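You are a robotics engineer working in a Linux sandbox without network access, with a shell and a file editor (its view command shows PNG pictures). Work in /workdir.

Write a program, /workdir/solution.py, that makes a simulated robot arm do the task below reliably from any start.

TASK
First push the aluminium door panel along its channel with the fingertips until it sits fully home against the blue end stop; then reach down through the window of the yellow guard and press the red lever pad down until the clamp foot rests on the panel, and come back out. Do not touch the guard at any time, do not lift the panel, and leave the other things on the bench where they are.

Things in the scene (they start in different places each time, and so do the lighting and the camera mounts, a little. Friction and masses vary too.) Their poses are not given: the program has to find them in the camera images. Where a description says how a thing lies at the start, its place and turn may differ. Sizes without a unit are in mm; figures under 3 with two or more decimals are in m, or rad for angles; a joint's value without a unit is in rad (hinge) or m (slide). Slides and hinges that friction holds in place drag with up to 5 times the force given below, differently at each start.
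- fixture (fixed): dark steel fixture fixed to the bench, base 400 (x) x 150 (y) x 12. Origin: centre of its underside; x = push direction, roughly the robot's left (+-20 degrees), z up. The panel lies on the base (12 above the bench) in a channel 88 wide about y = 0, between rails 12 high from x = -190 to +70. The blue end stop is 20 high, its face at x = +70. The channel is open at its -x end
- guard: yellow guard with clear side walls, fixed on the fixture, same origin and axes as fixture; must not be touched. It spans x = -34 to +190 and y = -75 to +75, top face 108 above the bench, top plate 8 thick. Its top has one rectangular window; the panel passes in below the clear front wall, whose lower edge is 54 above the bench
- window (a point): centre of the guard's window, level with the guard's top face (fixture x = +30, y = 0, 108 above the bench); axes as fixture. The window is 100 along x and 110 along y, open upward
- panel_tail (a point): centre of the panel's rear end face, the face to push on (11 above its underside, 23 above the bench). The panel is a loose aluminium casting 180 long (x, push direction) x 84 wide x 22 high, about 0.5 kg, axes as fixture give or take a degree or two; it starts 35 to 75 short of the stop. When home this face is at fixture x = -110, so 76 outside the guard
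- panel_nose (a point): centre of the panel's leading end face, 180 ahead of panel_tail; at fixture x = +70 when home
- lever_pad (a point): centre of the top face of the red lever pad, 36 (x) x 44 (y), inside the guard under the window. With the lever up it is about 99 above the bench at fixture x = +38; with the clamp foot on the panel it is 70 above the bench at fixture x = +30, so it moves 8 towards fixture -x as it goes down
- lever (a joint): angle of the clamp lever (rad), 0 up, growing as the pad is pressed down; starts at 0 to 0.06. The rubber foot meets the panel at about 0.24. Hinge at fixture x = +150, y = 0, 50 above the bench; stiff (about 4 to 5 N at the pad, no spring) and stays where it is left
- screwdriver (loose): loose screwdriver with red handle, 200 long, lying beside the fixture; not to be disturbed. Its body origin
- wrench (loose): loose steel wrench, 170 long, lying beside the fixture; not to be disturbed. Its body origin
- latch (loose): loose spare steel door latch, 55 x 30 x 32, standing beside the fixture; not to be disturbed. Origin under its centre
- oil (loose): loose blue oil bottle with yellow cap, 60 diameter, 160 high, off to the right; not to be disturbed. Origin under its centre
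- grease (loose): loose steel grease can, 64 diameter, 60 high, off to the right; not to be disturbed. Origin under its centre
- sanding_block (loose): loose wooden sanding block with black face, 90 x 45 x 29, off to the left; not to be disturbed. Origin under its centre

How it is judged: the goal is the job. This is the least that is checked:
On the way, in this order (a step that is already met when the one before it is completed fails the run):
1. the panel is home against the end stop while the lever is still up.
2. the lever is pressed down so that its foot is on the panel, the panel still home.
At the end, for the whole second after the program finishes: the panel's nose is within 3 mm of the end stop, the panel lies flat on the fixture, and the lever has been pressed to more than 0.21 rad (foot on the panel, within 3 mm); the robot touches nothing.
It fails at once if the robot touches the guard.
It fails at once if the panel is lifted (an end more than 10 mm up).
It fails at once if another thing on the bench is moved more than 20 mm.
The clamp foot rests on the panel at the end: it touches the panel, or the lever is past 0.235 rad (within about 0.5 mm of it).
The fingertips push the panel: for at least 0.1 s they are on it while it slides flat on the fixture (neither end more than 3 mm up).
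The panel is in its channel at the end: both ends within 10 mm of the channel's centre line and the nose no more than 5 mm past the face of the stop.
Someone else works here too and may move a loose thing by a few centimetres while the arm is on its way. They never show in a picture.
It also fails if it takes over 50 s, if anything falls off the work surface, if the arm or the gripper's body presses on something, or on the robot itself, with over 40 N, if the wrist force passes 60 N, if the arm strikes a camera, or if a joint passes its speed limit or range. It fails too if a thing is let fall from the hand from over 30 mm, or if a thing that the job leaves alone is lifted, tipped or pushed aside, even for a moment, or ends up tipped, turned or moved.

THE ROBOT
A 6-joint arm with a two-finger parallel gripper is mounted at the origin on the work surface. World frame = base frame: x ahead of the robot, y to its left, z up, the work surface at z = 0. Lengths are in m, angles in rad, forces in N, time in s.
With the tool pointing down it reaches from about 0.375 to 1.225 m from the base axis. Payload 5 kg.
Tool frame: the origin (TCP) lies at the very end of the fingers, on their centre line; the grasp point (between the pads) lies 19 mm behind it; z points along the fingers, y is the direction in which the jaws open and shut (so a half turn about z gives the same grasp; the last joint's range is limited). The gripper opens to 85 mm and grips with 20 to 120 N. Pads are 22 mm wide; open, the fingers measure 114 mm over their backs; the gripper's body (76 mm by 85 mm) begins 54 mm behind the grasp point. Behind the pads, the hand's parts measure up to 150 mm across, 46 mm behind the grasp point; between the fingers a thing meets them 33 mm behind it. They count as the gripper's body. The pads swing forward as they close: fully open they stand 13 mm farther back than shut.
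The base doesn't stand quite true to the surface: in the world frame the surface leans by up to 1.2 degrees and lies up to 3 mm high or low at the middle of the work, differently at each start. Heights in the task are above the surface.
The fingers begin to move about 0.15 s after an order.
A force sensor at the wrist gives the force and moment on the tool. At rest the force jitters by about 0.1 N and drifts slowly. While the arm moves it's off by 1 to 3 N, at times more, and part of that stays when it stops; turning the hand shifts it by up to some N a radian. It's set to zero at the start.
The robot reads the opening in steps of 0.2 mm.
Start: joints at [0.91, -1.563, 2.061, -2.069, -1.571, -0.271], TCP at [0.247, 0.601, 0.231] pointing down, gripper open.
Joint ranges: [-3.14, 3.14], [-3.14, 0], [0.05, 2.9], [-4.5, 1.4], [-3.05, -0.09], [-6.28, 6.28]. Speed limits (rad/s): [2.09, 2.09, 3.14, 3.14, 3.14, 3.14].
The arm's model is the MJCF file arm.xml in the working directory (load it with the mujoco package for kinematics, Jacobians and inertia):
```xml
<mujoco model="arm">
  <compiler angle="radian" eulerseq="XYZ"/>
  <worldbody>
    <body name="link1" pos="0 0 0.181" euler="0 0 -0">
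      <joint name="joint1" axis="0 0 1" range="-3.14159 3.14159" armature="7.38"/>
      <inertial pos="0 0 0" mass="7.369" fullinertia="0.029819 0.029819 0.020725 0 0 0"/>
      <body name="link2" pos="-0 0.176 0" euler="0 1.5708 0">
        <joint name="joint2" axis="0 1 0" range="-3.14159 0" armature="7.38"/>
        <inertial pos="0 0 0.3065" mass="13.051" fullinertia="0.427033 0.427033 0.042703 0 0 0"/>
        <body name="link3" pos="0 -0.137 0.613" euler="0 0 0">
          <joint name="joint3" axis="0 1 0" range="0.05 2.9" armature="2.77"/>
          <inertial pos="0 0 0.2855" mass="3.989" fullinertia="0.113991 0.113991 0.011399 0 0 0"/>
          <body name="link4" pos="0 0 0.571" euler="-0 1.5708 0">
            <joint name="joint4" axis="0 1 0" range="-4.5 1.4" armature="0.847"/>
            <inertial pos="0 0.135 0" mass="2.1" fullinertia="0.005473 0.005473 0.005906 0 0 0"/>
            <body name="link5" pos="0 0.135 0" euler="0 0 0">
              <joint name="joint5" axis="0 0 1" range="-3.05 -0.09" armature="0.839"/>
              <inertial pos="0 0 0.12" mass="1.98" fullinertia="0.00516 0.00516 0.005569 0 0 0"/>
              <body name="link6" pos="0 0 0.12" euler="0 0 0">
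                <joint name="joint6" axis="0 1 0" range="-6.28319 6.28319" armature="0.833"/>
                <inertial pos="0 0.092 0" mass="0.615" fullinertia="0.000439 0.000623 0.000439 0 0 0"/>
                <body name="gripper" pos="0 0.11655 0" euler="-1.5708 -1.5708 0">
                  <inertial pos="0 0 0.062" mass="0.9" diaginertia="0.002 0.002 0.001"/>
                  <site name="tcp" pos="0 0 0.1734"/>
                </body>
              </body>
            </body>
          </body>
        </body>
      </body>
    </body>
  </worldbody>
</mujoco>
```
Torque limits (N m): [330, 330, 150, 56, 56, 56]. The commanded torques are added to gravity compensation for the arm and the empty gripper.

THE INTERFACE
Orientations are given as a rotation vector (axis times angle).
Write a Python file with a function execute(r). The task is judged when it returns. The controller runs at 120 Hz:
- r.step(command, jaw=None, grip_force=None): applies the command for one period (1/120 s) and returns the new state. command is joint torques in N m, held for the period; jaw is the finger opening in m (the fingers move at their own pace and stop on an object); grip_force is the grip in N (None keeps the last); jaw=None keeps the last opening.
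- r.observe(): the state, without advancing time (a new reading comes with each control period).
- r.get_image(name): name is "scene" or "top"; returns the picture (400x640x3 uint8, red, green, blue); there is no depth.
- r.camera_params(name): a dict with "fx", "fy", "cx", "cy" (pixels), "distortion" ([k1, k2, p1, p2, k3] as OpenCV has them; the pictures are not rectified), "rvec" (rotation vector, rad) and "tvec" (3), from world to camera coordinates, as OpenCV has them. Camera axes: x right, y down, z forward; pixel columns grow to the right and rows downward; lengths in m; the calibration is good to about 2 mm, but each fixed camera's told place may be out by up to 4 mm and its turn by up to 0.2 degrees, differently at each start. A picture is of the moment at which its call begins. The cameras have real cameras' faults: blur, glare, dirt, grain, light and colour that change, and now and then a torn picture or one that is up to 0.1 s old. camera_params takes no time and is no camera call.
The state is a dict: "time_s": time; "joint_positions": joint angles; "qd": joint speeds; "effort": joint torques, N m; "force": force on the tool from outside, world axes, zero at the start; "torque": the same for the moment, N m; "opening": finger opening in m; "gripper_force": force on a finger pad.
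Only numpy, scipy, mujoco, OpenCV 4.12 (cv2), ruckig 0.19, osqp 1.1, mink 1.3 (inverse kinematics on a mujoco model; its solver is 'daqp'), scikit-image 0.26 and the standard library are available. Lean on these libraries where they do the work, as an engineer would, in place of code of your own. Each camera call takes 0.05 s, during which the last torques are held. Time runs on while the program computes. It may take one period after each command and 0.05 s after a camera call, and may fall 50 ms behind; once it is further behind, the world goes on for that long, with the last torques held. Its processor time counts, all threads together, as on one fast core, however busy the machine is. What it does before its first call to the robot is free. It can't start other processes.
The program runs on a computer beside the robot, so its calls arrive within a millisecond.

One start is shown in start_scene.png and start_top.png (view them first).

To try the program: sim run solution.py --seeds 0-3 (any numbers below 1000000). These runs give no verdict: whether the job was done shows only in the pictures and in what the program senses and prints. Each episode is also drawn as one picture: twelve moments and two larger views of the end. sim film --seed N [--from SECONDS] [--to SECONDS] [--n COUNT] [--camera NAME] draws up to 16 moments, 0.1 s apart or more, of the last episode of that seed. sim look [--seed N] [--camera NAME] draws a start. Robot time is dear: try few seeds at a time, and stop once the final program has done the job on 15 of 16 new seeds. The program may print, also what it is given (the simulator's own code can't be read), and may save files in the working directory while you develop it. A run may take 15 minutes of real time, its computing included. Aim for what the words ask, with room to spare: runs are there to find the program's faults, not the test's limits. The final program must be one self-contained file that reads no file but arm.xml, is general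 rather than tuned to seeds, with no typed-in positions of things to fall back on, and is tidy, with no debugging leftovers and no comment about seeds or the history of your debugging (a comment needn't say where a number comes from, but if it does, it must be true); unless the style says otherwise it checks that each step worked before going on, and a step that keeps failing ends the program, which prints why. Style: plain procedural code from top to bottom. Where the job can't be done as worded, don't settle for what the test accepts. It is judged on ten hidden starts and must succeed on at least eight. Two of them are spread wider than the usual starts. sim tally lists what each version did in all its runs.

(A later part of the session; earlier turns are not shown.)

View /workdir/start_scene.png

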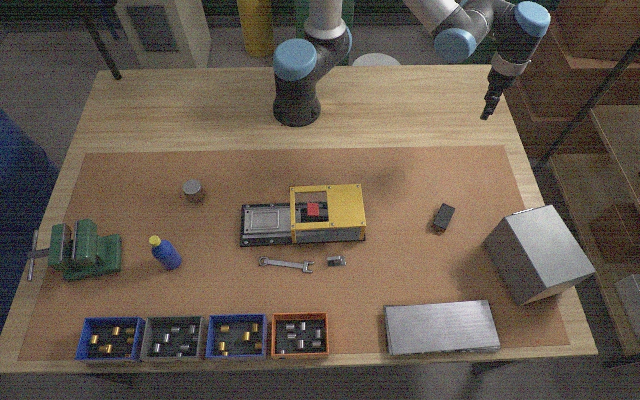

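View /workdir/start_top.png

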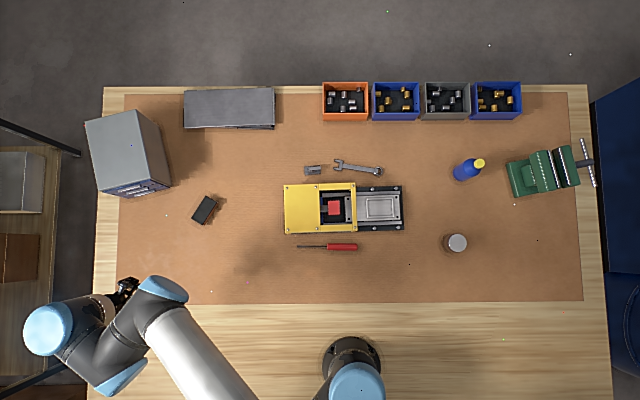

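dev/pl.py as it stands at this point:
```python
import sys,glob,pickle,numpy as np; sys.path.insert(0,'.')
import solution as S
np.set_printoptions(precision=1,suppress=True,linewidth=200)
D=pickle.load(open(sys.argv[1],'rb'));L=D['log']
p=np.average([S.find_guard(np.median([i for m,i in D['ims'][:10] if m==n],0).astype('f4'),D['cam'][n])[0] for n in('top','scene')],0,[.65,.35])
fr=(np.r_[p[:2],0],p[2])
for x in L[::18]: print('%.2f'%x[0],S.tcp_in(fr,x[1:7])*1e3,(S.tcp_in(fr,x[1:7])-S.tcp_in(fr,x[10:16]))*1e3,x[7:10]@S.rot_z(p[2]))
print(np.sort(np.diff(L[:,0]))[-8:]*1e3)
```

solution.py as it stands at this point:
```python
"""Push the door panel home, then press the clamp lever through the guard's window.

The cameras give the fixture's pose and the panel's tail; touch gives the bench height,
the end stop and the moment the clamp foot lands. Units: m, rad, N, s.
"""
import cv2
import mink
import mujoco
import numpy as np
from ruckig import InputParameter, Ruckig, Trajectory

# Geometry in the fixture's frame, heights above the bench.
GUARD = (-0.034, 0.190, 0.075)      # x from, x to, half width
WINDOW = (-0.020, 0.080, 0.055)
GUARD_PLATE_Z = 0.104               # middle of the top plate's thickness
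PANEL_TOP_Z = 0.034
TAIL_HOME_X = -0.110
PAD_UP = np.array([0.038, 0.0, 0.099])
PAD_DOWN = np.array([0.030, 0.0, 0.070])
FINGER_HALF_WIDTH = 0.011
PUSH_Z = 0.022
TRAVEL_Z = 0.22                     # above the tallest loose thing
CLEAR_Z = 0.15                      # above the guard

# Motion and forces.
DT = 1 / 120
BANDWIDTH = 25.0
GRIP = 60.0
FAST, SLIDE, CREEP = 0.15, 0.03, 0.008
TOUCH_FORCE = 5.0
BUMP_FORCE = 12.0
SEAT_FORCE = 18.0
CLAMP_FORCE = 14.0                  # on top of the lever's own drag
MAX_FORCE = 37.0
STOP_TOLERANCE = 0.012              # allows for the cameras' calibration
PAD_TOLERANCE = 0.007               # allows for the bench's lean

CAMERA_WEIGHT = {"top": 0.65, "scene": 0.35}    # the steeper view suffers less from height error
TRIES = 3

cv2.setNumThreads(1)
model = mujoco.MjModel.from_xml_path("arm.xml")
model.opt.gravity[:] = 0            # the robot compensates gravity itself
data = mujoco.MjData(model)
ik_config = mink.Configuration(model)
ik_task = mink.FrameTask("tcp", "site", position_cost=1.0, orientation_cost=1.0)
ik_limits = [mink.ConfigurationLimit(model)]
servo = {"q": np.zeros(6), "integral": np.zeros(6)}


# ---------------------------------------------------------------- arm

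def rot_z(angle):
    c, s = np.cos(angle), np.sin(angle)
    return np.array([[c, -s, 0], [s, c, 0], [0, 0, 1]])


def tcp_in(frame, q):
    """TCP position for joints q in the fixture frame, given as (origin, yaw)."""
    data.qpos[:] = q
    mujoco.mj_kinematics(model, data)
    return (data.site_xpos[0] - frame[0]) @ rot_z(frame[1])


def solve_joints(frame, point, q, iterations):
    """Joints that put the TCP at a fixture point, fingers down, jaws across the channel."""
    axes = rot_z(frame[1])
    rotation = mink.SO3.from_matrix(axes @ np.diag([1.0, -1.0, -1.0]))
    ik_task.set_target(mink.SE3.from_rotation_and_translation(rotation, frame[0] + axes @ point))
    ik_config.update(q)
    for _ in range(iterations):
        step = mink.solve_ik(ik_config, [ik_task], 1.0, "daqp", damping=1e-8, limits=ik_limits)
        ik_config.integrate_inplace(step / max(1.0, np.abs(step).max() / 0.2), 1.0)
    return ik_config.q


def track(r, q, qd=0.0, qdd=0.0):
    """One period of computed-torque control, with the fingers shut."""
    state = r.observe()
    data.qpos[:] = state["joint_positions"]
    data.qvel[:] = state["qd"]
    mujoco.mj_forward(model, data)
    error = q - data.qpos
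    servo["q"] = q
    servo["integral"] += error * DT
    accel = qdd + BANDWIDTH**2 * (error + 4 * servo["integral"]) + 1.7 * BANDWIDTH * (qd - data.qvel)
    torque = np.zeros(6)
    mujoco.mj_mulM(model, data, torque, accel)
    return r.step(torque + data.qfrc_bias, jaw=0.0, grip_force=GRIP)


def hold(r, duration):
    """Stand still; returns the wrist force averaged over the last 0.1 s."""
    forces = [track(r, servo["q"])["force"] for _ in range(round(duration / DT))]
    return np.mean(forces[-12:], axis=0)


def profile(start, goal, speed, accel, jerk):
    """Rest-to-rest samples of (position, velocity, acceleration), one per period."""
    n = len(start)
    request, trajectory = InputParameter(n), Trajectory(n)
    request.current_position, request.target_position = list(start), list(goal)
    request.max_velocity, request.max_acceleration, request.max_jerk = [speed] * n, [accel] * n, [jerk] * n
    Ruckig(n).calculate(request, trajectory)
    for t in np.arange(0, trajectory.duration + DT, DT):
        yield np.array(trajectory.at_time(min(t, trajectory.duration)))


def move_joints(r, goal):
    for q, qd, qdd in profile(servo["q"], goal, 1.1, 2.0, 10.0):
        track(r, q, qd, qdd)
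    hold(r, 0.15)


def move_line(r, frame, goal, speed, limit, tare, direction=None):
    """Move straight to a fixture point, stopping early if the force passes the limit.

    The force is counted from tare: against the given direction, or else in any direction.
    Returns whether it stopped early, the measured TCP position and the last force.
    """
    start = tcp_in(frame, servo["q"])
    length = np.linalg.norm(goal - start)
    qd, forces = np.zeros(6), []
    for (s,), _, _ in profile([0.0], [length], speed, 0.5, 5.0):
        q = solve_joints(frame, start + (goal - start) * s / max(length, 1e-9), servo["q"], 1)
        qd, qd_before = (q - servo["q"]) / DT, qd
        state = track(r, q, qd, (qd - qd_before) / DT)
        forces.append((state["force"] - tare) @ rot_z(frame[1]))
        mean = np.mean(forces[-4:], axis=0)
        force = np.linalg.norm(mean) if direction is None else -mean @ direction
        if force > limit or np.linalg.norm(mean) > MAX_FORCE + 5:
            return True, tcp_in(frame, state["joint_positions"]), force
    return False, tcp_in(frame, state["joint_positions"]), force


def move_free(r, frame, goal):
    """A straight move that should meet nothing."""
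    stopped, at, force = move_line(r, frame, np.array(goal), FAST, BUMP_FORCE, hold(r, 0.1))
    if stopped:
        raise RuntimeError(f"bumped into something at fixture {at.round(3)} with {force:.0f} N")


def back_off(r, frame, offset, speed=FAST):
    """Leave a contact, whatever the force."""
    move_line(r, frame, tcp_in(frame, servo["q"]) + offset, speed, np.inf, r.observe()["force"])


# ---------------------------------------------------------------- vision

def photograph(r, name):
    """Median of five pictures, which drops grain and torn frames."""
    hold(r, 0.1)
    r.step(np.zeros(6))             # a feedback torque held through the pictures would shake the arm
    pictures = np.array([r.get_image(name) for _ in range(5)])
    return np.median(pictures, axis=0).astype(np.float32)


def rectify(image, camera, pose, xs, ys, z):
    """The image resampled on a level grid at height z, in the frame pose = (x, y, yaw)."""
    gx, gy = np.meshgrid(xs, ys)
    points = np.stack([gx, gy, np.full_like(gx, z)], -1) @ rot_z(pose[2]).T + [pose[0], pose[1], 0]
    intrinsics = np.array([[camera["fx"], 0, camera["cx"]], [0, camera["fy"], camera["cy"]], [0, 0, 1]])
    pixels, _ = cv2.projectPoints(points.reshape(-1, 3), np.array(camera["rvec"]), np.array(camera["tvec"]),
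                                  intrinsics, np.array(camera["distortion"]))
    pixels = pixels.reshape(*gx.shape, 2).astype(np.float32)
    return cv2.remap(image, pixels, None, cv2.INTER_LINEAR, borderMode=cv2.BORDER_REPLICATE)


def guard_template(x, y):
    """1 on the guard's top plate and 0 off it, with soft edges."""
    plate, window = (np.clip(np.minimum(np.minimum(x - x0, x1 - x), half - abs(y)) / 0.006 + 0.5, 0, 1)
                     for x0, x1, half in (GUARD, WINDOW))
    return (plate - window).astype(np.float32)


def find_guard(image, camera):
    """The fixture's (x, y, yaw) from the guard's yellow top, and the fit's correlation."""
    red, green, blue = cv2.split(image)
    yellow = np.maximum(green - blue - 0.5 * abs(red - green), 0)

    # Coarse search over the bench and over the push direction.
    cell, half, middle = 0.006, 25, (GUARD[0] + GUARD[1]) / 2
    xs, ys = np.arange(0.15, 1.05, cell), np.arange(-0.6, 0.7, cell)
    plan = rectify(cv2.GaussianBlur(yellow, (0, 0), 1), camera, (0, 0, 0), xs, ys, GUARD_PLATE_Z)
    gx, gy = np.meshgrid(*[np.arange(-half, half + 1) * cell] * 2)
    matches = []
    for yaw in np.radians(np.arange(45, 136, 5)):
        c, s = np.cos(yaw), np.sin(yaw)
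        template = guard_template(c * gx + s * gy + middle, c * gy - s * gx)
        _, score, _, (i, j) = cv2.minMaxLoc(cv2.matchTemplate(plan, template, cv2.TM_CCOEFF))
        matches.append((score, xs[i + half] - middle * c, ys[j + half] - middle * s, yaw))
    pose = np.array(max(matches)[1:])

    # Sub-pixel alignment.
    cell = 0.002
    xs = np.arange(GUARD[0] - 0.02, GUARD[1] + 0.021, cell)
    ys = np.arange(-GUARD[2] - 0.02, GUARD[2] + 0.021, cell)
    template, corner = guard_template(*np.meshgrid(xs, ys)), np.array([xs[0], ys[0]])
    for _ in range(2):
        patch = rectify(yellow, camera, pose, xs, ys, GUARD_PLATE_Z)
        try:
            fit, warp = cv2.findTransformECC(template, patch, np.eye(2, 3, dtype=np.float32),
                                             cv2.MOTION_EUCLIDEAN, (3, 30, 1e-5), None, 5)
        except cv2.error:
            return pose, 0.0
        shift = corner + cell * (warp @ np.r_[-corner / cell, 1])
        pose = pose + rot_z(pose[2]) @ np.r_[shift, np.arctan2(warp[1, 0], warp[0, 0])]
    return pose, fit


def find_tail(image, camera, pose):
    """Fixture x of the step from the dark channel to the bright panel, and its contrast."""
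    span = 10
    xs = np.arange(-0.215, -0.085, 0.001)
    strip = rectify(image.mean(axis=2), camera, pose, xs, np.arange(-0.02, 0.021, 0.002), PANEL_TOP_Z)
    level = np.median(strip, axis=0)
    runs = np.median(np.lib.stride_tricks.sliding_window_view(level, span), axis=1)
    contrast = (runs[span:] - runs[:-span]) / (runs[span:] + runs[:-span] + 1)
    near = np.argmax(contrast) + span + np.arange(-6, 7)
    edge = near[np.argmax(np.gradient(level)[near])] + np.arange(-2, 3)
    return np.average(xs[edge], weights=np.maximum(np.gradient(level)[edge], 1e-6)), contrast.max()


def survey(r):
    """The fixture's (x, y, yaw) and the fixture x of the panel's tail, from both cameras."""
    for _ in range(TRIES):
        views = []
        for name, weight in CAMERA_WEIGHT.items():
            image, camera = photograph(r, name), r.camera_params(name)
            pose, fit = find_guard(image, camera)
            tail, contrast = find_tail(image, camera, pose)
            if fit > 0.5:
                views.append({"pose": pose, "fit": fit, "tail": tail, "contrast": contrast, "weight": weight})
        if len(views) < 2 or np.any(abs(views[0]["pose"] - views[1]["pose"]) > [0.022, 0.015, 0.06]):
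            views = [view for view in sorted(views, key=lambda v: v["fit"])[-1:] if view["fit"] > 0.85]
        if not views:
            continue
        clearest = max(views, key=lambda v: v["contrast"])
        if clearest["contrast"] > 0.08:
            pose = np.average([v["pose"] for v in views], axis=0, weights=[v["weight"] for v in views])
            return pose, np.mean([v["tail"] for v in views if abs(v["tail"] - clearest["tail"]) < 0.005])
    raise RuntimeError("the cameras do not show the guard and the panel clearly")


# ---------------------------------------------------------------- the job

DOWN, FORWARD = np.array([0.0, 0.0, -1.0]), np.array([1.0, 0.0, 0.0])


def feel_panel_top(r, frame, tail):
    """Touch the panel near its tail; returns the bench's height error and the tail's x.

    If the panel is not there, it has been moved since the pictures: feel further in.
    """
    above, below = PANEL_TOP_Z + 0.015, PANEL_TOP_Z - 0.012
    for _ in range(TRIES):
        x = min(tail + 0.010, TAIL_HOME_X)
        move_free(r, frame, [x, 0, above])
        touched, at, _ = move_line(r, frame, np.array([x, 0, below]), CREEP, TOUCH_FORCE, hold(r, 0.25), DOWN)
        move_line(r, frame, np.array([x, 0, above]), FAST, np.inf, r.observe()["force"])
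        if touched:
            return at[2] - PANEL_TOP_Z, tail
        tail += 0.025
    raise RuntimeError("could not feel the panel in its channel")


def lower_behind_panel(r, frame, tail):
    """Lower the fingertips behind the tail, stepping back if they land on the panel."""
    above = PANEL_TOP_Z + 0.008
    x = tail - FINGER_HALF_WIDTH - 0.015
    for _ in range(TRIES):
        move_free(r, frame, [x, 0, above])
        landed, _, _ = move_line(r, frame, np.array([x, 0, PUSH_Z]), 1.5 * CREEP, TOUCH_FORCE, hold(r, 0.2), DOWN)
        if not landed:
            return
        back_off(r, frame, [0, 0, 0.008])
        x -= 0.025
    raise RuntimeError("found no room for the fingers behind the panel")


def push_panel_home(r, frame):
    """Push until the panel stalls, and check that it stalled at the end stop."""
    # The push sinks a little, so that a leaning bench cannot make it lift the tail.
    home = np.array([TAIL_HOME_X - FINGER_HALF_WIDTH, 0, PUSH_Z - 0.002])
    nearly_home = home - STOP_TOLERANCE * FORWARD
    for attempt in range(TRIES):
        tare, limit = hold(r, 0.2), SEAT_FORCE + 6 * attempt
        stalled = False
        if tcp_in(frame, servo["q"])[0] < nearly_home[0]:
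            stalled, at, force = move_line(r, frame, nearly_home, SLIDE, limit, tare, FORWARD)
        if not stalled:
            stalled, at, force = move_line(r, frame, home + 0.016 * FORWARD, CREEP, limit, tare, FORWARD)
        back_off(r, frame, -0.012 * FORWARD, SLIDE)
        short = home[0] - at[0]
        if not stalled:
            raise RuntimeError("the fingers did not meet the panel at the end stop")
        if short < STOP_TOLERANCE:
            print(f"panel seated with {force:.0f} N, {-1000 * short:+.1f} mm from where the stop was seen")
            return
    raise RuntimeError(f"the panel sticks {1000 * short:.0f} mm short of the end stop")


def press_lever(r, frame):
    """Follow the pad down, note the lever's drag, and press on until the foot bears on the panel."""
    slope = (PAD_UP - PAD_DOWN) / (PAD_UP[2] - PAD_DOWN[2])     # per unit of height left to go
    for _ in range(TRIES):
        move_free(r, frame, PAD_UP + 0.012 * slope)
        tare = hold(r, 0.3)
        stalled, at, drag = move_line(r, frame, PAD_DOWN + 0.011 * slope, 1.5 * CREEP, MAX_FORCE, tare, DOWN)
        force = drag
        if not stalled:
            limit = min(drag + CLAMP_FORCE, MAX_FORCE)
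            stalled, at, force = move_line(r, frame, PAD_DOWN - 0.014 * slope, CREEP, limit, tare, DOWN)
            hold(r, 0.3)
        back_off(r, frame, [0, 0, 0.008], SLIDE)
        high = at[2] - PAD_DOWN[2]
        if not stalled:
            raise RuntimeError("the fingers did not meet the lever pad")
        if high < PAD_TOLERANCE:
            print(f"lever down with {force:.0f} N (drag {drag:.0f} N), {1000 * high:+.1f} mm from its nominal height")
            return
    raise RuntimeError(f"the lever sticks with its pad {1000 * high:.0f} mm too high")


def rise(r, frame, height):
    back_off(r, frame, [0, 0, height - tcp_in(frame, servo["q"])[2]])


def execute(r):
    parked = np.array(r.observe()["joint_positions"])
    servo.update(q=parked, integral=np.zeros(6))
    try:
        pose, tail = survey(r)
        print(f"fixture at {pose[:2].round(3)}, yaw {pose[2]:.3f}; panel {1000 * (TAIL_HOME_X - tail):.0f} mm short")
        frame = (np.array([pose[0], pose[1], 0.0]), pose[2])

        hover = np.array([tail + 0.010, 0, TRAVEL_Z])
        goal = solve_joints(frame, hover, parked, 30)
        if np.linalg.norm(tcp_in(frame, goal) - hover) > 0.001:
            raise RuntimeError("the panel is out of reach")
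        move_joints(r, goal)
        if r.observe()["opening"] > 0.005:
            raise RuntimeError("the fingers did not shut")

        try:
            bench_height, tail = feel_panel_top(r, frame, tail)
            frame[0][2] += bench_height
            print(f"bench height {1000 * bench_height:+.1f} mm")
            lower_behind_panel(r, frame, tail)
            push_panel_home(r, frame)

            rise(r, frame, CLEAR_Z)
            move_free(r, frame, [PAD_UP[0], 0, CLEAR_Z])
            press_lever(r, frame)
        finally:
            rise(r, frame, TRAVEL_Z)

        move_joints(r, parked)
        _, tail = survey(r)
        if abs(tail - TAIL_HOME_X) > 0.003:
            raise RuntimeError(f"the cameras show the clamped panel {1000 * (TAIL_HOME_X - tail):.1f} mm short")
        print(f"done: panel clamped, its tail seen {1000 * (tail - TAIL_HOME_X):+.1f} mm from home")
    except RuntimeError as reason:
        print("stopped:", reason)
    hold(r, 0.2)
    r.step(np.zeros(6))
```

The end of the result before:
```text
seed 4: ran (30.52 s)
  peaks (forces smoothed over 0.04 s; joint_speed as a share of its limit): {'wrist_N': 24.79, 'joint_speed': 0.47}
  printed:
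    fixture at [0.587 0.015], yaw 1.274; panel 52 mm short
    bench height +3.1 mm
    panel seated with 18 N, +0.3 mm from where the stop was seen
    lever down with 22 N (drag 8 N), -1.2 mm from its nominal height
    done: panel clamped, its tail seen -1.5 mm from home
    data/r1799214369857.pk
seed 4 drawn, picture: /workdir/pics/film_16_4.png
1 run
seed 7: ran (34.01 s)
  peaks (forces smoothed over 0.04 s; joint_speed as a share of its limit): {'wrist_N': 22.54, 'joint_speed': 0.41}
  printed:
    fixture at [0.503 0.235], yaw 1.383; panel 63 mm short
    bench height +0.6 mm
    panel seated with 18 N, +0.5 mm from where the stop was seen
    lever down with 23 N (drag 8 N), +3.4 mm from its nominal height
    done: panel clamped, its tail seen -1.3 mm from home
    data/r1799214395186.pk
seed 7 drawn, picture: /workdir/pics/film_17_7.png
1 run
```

```bash
cd /workdir; python - <<'E'
s=open('solution.py').read()
rise=s[s.index("def rise("):s.index("def execute(")]
s=s.replace(rise,"")
s=s.replace("# ---------------------------------------------------------------- vision",rise+"# ---------------------------------------------------------------- vision")
s=s.replace("""        move_line(r, frame, np.array([x, 0, above]), FAST, np.inf, r.observe()["force"])\n""","        rise(r, frame, above)\n")
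s=s.replace("if force > limit or np.linalg.norm(mean) > MAX_FORCE + 5:","if force > limit or np.linalg.norm(mean) > limit + SIDE_FORCE:")
s=s.replace("MAX_FORCE = 37.0\n","MAX_FORCE = 37.0\nSIDE_FORCE = 10.0                   # how far the total force may exceed a one-direction limit\n")
open('solution.py','w').write(s)
E
python dev/pl.py data/r1799214395186.pk | awk '$1>22.5 && $1<28.5'; sim run solution.py --seeds 1000-1003
```

```text
22.56 [ -7.    0.  150.6] [ 1.3  0.  -0. ] [0.2 0.2 0.1]
22.71 [ 15.5   0.  150.7] [1.3 0.  0. ] [ 0.4 -0.2 -0.2]
22.86 [ 32.3   0.  150.6] [0.8 0.  0. ] [1.3 0.3 0.2]
23.01 [ 37.9  -0.  150.7] [ 0.1 -0.   0. ] [ 0.2  0.4 -0.1]
23.16 [ 38.   -0.  150.7] [-0. -0.  0.] [0.1 0.4 0.1]
23.31 [ 38.2   0.  148.5] [ 0.   0.  -0.2] [-0.2  0.4  0.6]
23.46 [ 39.2   0.  136. ] [ 0.   0.  -0.9] [ 0.2  0.7 -0.2]
23.61 [ 40.6   0.  119.4] [ 0.  0. -1.] [ 0.2 -0.3 -0.7]
23.76 [ 41.3  -0.  111.9] [ 0.  -0.  -0.2] [ 0.2 -0.2 -0.8]
23.91 [ 41.3  -0.  111.7] [-0.  -0.   0.1] [-0.2  0.2 -0.2]
24.06 [ 41.3  -0.  111.7] [ 0. -0.  0.] [ 0.1  0.  -0. ]
24.21 [ 41.3   0.  111.6] [0. 0. 0.] [0.4 0.1 0.4]
24.36 [ 40.8  -0.  109.8] [-0.  -0.  -0.1] [-0.1  0.   0.2]
24.51 [ 40.3   0.  108. ] [-0.1  0.  -0.1] [-0.1  0.3 -0. ]
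24.66 [ 39.8   0.  106.3] [-0.   0.  -0.1] [0.  0.3 0.5]
24.81 [ 39.4  -0.  104.6] [-0.  -0.  -0.1] [0.3 0.  0.2]
24.96 [ 38.9   0.  102.9] [-0.   0.  -0.1] [ 0.  -0.2  0.4]
25.11 [ 38.6  -0.1 101.5] [ 0.1 -0.1  0.3] [-1.1  3.6  8.3]
25.26 [37.9 -0.2 99.7] [-0.  -0.2  0.2] [-1.6  3.5  9. ]
25.41 [37.3 -0.1 97.8] [-0.2 -0.1  0. ] [-2.8  3.2  9.2]
25.56 [36.7 -0.1 96. ] [-0.3 -0.1 -0.1] [-3.9  3.   9.4]
25.71 [36.2 -0.1 94.2] [-0.3 -0.1 -0.1] [-5.1  2.9  9.5]
25.86 [35.7 -0.1 92.4] [-0.4 -0.1 -0.1] [-6.3  2.9  9.3]
26.01 [35.2 -0.1 90.7] [-0.4 -0.1 -0.1] [-7.2  2.3  9.3]
26.16 [34.8 -0.1 89. ] [-0.2 -0.1 -0.1] [-7.4  2.4  9.8]
26.31 [34.4 -0.1 87.3] [-0.2 -0.1 -0.1] [-7.1  1.7  9.4]
26.46 [34.  -0.1 85.5] [-0.1 -0.1 -0.1] [-7.6  1.3  9.2]
26.61 [33.6 -0.1 83.8] [-0.1 -0.1 -0.1] [-7.7  1.2  9.7]
26.76 [33.2 -0.1 82.1] [ 0.  -0.1 -0. ] [-7.3  0.9  8.7]
26.91 [33.1 -0.1 81.6] [ 0.1 -0.1  0. ] [-6.9  0.1  9.2]
27.06 [32.8 -0.1 80.4] [ 0.1 -0.1  0. ] [-6.2  0.3  8.6]
27.21 [32.6 -0.1 79.3] [ 0.2 -0.1  0. ] [-5.3 -0.3  8.5]
27.36 [32.3 -0.1 78.1] [ 0.3 -0.1  0. ] [-4.4 -0.   8. ]
27.51 [32.1 -0.1 77. ] [ 0.3 -0.1  0. ] [-2.6 -0.6  8.1]
27.66 [31.9 -0.1 75.9] [ 0.5 -0.1  0.1] [-1.3 -0.5  7.9]
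27.81 [31.6 -0.1 74.7] [ 0.5 -0.1  0.1] [ 1.1 -0.8  8. ]
27.96 [31.5 -0.2 74.1] [ 0.7 -0.2  0.5] [-0.2  6.2 23. ]
28.11 [31.5 -0.2 74.1] [ 0.7 -0.2  0.5] [ 2.7  3.9 19.3]
28.26 [31.5 -0.2 74.1] [ 0.7 -0.2  0.5] [ 3.8  4.8 22.3]
28.41 [30.   1.1 75. ] [-0.8  1.1 -1. ] [-0.   0.7 -0.1]
seed 1000: ran (29.55 s)
  peaks (forces smoothed over 0.04 s; joint_speed as a share of its limit): {'wrist_N': 26.02, 'joint_speed': 0.45}
  printed:
    fixture at [ 0.566 -0.021], yaw 1.361; panel 56 mm short
    bench height +2.5 mm
    panel seated with 18 N, -1.2 mm from where the stop was seen
    lever down with 23 N (drag 9 N), -2.8 mm from its nominal height
    done: panel clamped, its tail seen -1.6 mm from home
seed 1001: ran (31.54 s)
  peaks (forces smoothed over 0.04 s; joint_speed as a share of its limit): {'wrist_N': 23.41, 'joint_speed': 0.35}
  printed:
    fixture at [ 0.507 -0.024], yaw 1.816; panel 70 mm short
    bench height -4.3 mm
    panel seated with 19 N, +2.2 mm from where the stop was seen
    lever down with 23 N (drag 9 N), +2.0 mm from its nominal height
    done: panel clamped, its tail seen +1.1 mm from home
seed 1002: ran (29.93 s)
  peaks (forces smoothed over 0.04 s; joint_speed as a share of its limit): {'wrist_N': 26.86, 'joint_speed': 0.4}
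  printed:
    fixture at [0.599 0.036], yaw 1.495; panel 63 mm short
    bench height +2.1 mm
    panel seated with 18 N, +0.1 mm from where the stop was seen
    lever down with 23 N (drag 9 N), -2.0 mm from its nominal height
    done: panel clamped, its tail seen -1.6 mm from home
seed 1003: ran (29.28 s)
  peaks (forces smoothed over 0.04 s; joint_speed as a share of its limit): {'wrist_N': 22.4, 'joint_speed': 0.35}
  printed:
    fixture at [0.443 0.092], yaw 1.684; panel 45 mm short
    bench height -0.8 mm
    panel seated with 18 N, -1.7 mm from where the stop was seen
    lever down with 22 N (drag 8 N), +1.3 mm from its nominal height
    done: panel clamped, its tail seen -0.4 mm from home
seed 1000 drawn, picture: /workdir/pics/film_21_1000.png
seed 1001 drawn, picture: /workdir/pics/film_21_1001.png
seed 1002 drawn, picture: /workdir/pics/film_21_1002.png
seed 1003 drawn, picture: /workdir/pics/film_21_1003.png
4 run
```

```bash
cd /workdir; sim run solution.py --seeds 1004-1009 | grep -v printed:
```

```text
seed 1004: ran (30.56 s)
  peaks (forces smoothed over 0.04 s; joint_speed as a share of its limit): {'wrist_N': 24.3, 'joint_speed': 0.41}
    fixture at [ 0.558 -0.08 ], yaw 1.487; panel 48 mm short
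    bench height -4.6 mm
    panel seated with 18 N, +3.7 mm from where the stop was seen
    lever down with 21 N (drag 7 N), +2.1 mm from its nominal height
    done: panel clamped, its tail seen +1.7 mm from home
seed 1005: ran (29.43 s)
  peaks (forces smoothed over 0.04 s; joint_speed as a share of its limit): {'wrist_N': 24.56, 'joint_speed': 0.35}
    fixture at [0.564 0.222], yaw 1.669; panel 41 mm short
    bench height -2.1 mm
    panel seated with 18 N, +4.3 mm from where the stop was seen
    lever down with 22 N (drag 8 N), +2.0 mm from its nominal height
    done: panel clamped, its tail seen +0.3 mm from home
seed 1006: ran (29.22 s)
  peaks (forces smoothed over 0.04 s; joint_speed as a share of its limit): {'wrist_N': 21.98, 'joint_speed': 0.44}
    fixture at [0.472 0.026], yaw 1.389; panel 42 mm short
    bench height -3.1 mm
    panel seated with 18 N, -0.1 mm from where the stop was seen
    lever down with 22 N (drag 7 N), +2.6 mm from its nominal height
    done: panel clamped, its tail seen +1.4 mm from home
seed 1007: ran (29.83 s)
  peaks (forces smoothed over 0.04 s; joint_speed as a share of its limit): {'wrist_N': 22.68, 'joint_speed': 0.45}
    fixture at [0.477 0.031], yaw 1.347; panel 52 mm short
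    bench height -0.9 mm
    panel seated with 18 N, +1.2 mm from where the stop was seen
    lever down with 23 N (drag 7 N), -0.9 mm from its nominal height
    done: panel clamped, its tail seen -0.5 mm from home
seed 1008: ran (29.65 s)
  peaks (forces smoothed over 0.04 s; joint_speed as a share of its limit): {'wrist_N': 22.22, 'joint_speed': 0.35}
    fixture at [0.47  0.035], yaw 1.909; panel 36 mm short
    bench height +0.3 mm
    panel seated with 18 N, -0.5 mm from where the stop was seen
    lever down with 21 N (drag 6 N), +0.6 mm from its nominal height
    done: panel clamped, its tail seen -0.6 mm from home
seed 1009: ran (29.01 s)
  peaks (forces smoothed over 0.04 s; joint_speed as a share of its limit): {'wrist_N': 24.86, 'joint_speed': 0.41}
    fixture at [0.612 0.062], yaw 1.420; panel 41 mm short
    bench height -2.0 mm
    panel seated with 18 N, +1.0 mm from where the stop was seen
    lever down with 23 N (drag 8 N), +2.3 mm from its nominal height
    done: panel clamped, its tail seen +0.5 mm from home
seed 1004 drawn, picture: /workdir/pics/film_27_1004.png
seed 1005 drawn, picture: /workdir/pics/film_27_1005.png
seed 1006 drawn, picture: /workdir/pics/film_27_1006.png
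seed 1007 drawn, picture: /workdir/pics/film_27_1007.png
seed 1008 drawn, picture: /workdir/pics/film_27_1008.png
seed 1009 drawn, picture: /workdir/pics/film_27_1009.png
6 run
```

```bash
cd /workdir; sim run solution.py --seeds 1010-1015 | grep -v printed: ; python - <<'E'
import cv2,glob,numpy as np
T=[]
for s in range(1000,1016):
    im=cv2.imread(glob.glob(f'pics/film_*_{s}.png')[-1])
    a=cv2.resize(im[60:190,20:260],(400,217),interpolation=cv2.INTER_CUBIC); b=cv2.resize(im[675+120:675+385,600+40:600+520],(400,217),interpolation=cv2.INTER_AREA)
    cv2.putText(a,str(s),(4,16),0,.6,(255,255,255),2); T.append(np.hstack([a,b]))
cv2.imwrite('z.png',np.vstack([np.hstack(T[i:i+2]) for i in range(0,16,2)]))
E
sim tally
```

View /workdir/z.png

```text
seed 1010: ran (29.37 s)
  peaks (forces smoothed over 0.04 s; joint_speed as a share of its limit): {'wrist_N': 22.95, 'joint_speed': 0.35}
    fixture at [0.446 0.105], yaw 1.907; panel 42 mm short
    bench height +1.0 mm
    panel seated with 18 N, -2.2 mm from where the stop was seen
    lever down with 24 N (drag 9 N), +0.3 mm from its nominal height
    done: panel clamped, its tail seen -1.3 mm from home
seed 1011: ran (29.16 s)
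  peaks (forces smoothed over 0.04 s; joint_speed as a share of its limit): {'wrist_N': 27.68, 'joint_speed': 0.47}
    fixture at [0.591 0.111], yaw 1.279; panel 71 mm short
    bench height +0.0 mm
    panel seated with 18 N, -2.2 mm from where the stop was seen
    lever down with 24 N (drag 9 N), +1.4 mm from its nominal height
    done: panel clamped, its tail seen -0.6 mm from home
seed 1012: ran (29.76 s)
  peaks (forces smoothed over 0.04 s; joint_speed as a share of its limit): {'wrist_N': 21.72, 'joint_speed': 0.35}
    fixture at [0.43  0.157], yaw 1.824; panel 58 mm short
    bench height +3.7 mm
    panel seated with 19 N, -0.7 mm from where the stop was seen
    lever down with 22 N (drag 8 N), -2.8 mm from its nominal height
    done: panel clamped, its tail seen -3.0 mm from home
seed 1013: ran (30.52 s)
  peaks (forces smoothed over 0.04 s; joint_speed as a share of its limit): {'wrist_N': 22.55, 'joint_speed': 0.41}
    fixture at [ 0.486 -0.066], yaw 1.534; panel 44 mm short
    bench height -5.4 mm
    panel seated with 18 N, +2.0 mm from where the stop was seen
    lever down with 20 N (drag 5 N), +1.9 mm from its nominal height
    done: panel clamped, its tail seen +2.2 mm from home
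seed 1014: ran (30.11 s)
  peaks (forces smoothed over 0.04 s; joint_speed as a share of its limit): {'wrist_N': 24.11, 'joint_speed': 0.35}
    fixture at [0.539 0.21 ], yaw 1.915; panel 56 mm short
    bench height -0.9 mm
    panel seated with 18 N, -1.7 mm from where the stop was seen
    lever down with 23 N (drag 9 N), -2.2 mm from its nominal height
    done: panel clamped, its tail seen -1.4 mm from home
seed 1015: ran (29.69 s)
  peaks (forces smoothed over 0.04 s; joint_speed as a share of its limit): {'wrist_N': 23.33, 'joint_speed': 0.47}
    fixture at [0.57  0.033], yaw 1.284; panel 73 mm short
    bench height -0.9 mm
    panel seated with 18 N, -0.0 mm from where the stop was seen
    lever down with 23 N (drag 9 N), +2.6 mm from its nominal height
    done: panel clamped, its tail seen +0.5 mm from home
seed 1010 drawn, picture: /workdir/pics/film_33_1010.png
seed 1011 drawn, picture: /workdir/pics/film_33_1011.png
seed 1012 drawn, picture: /workdir/pics/film_33_1012.png
seed 1013 drawn, picture: /workdir/pics/film_33_1013.png
seed 1014 drawn, picture: /workdir/pics/film_33_1014.png
seed 1015 drawn, picture: /workdir/pics/film_33_1015.png
6 run
version 1, dev/cap.py: 1 runs, on seeds 0; peak wrist force 0 N, highest fall 0 mm, largest shift of a thing to be left alone 0 mm
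version 2, dev/cap.py: 2 runs, on seeds 0-1; peak wrist force 32 N, highest fall 0 mm, largest shift of a thing to be left alone 0 mm
version 3, dev/cap2.py: 10 runs, on seeds 2-11; peak wrist force 0 N, highest fall 0 mm, largest shift of a thing to be left alone 0 mm
version 4, dev/logged.py: 2 runs, on seeds 0-1; peak wrist force 25 N, highest fall 0 mm, largest shift of a thing to be left alone 0 mm
version 5, dev/moved.py: 1 runs, on seeds 4; peak wrist force 25 N, highest fall 0 mm, largest shift of a thing to be left alone 0 mm
version 6, dev/moved.py: 1 runs, on seeds 7; peak wrist force 22 N, highest fall 0 mm, largest shift of a thing to be left alone 0 mm
version 7, solution.py as it stands: 16 runs, on seeds 1000-1015; peak wrist force 28 N, highest fall 0 mm, largest shift of a thing to be left alone 0 mm
```

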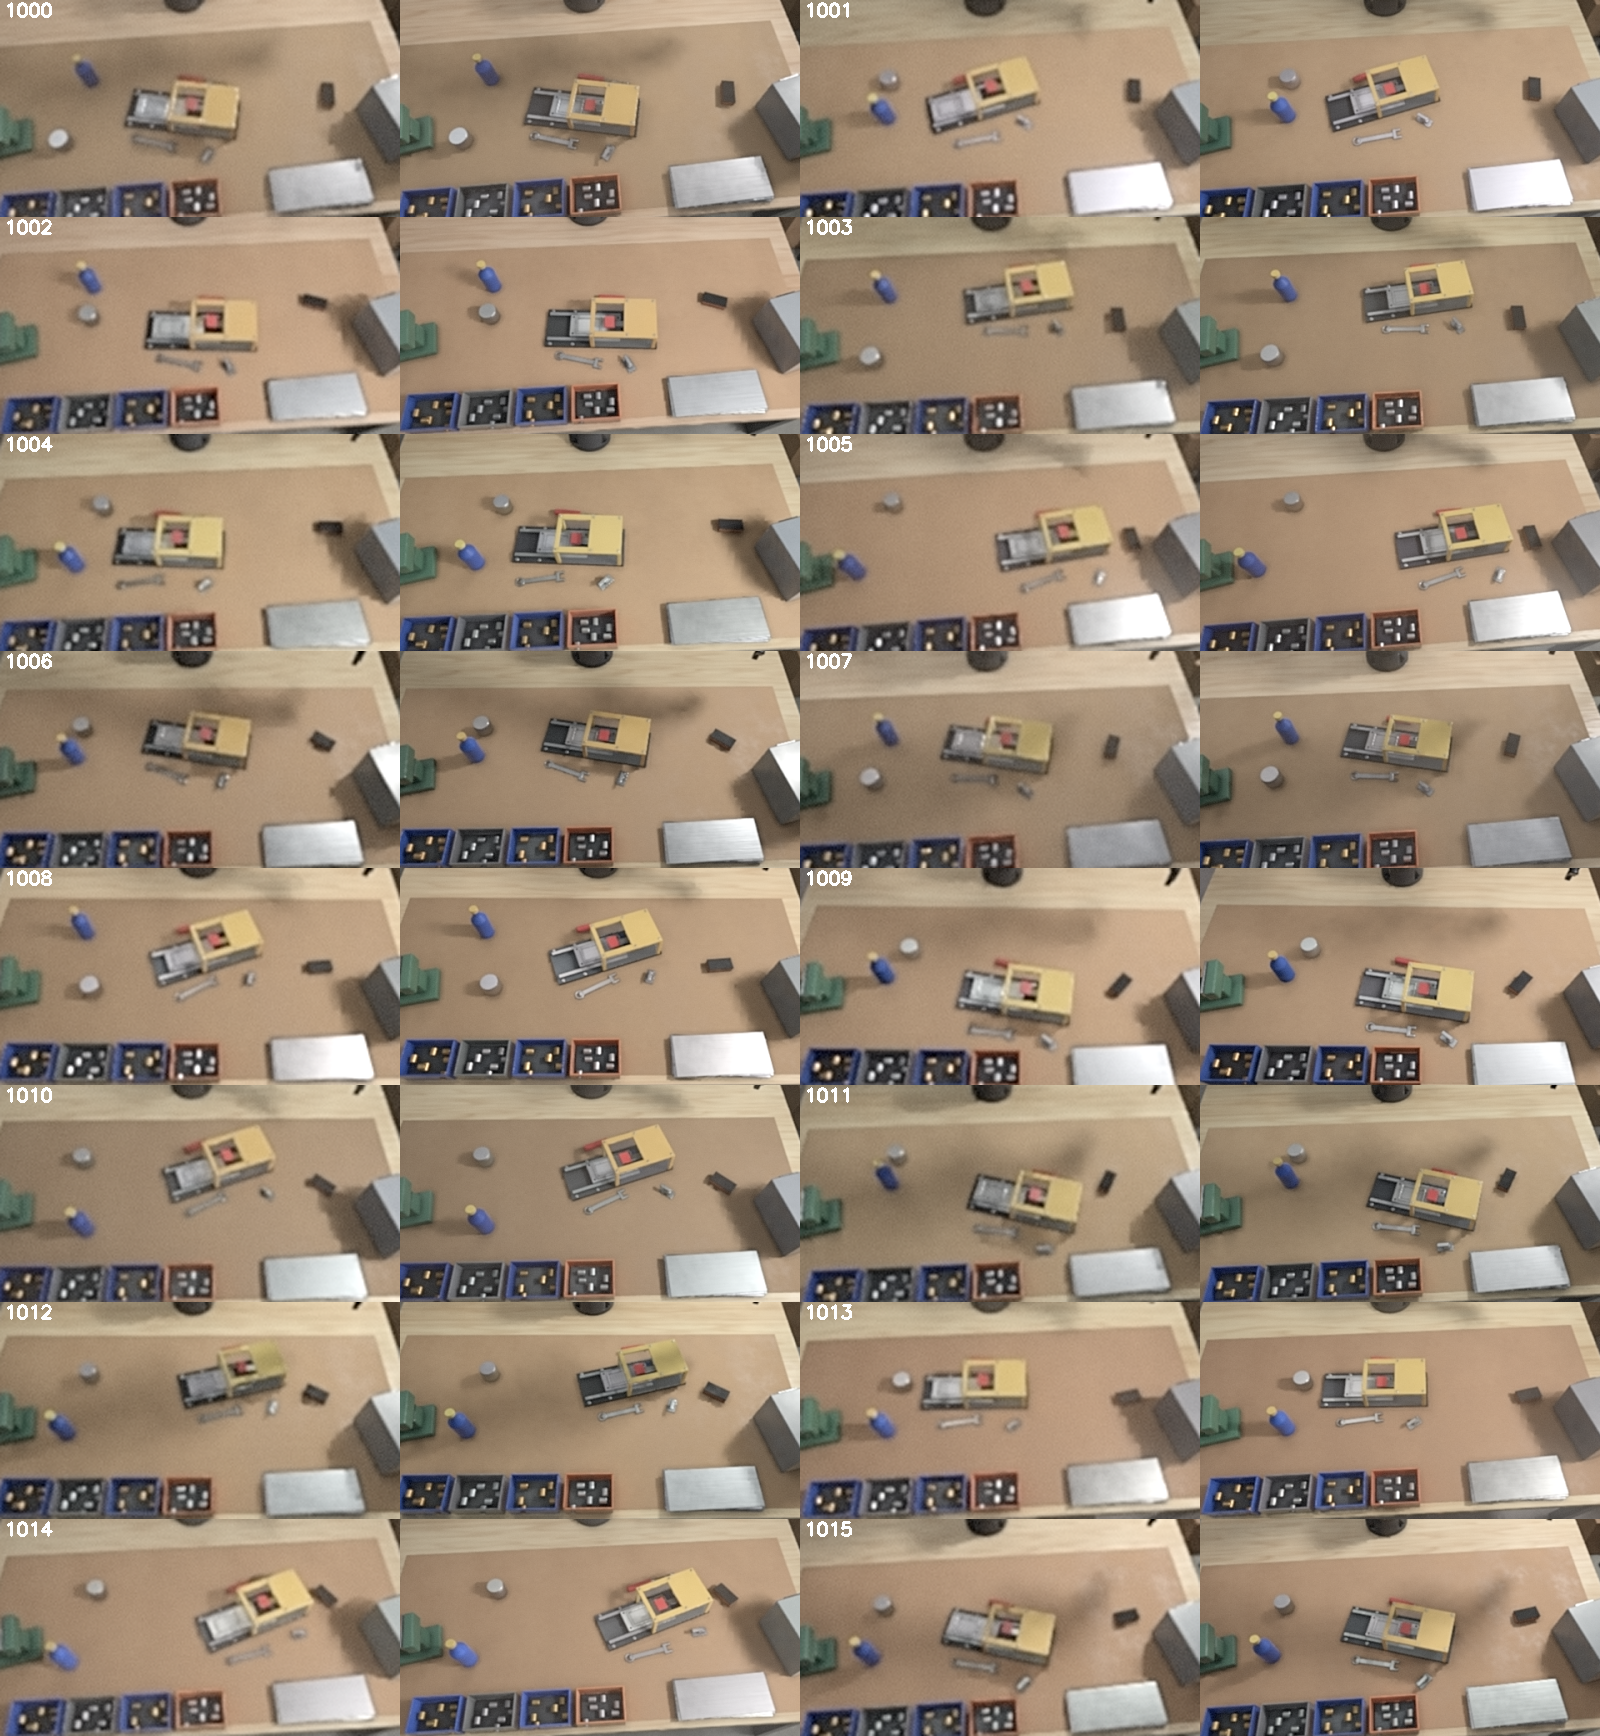

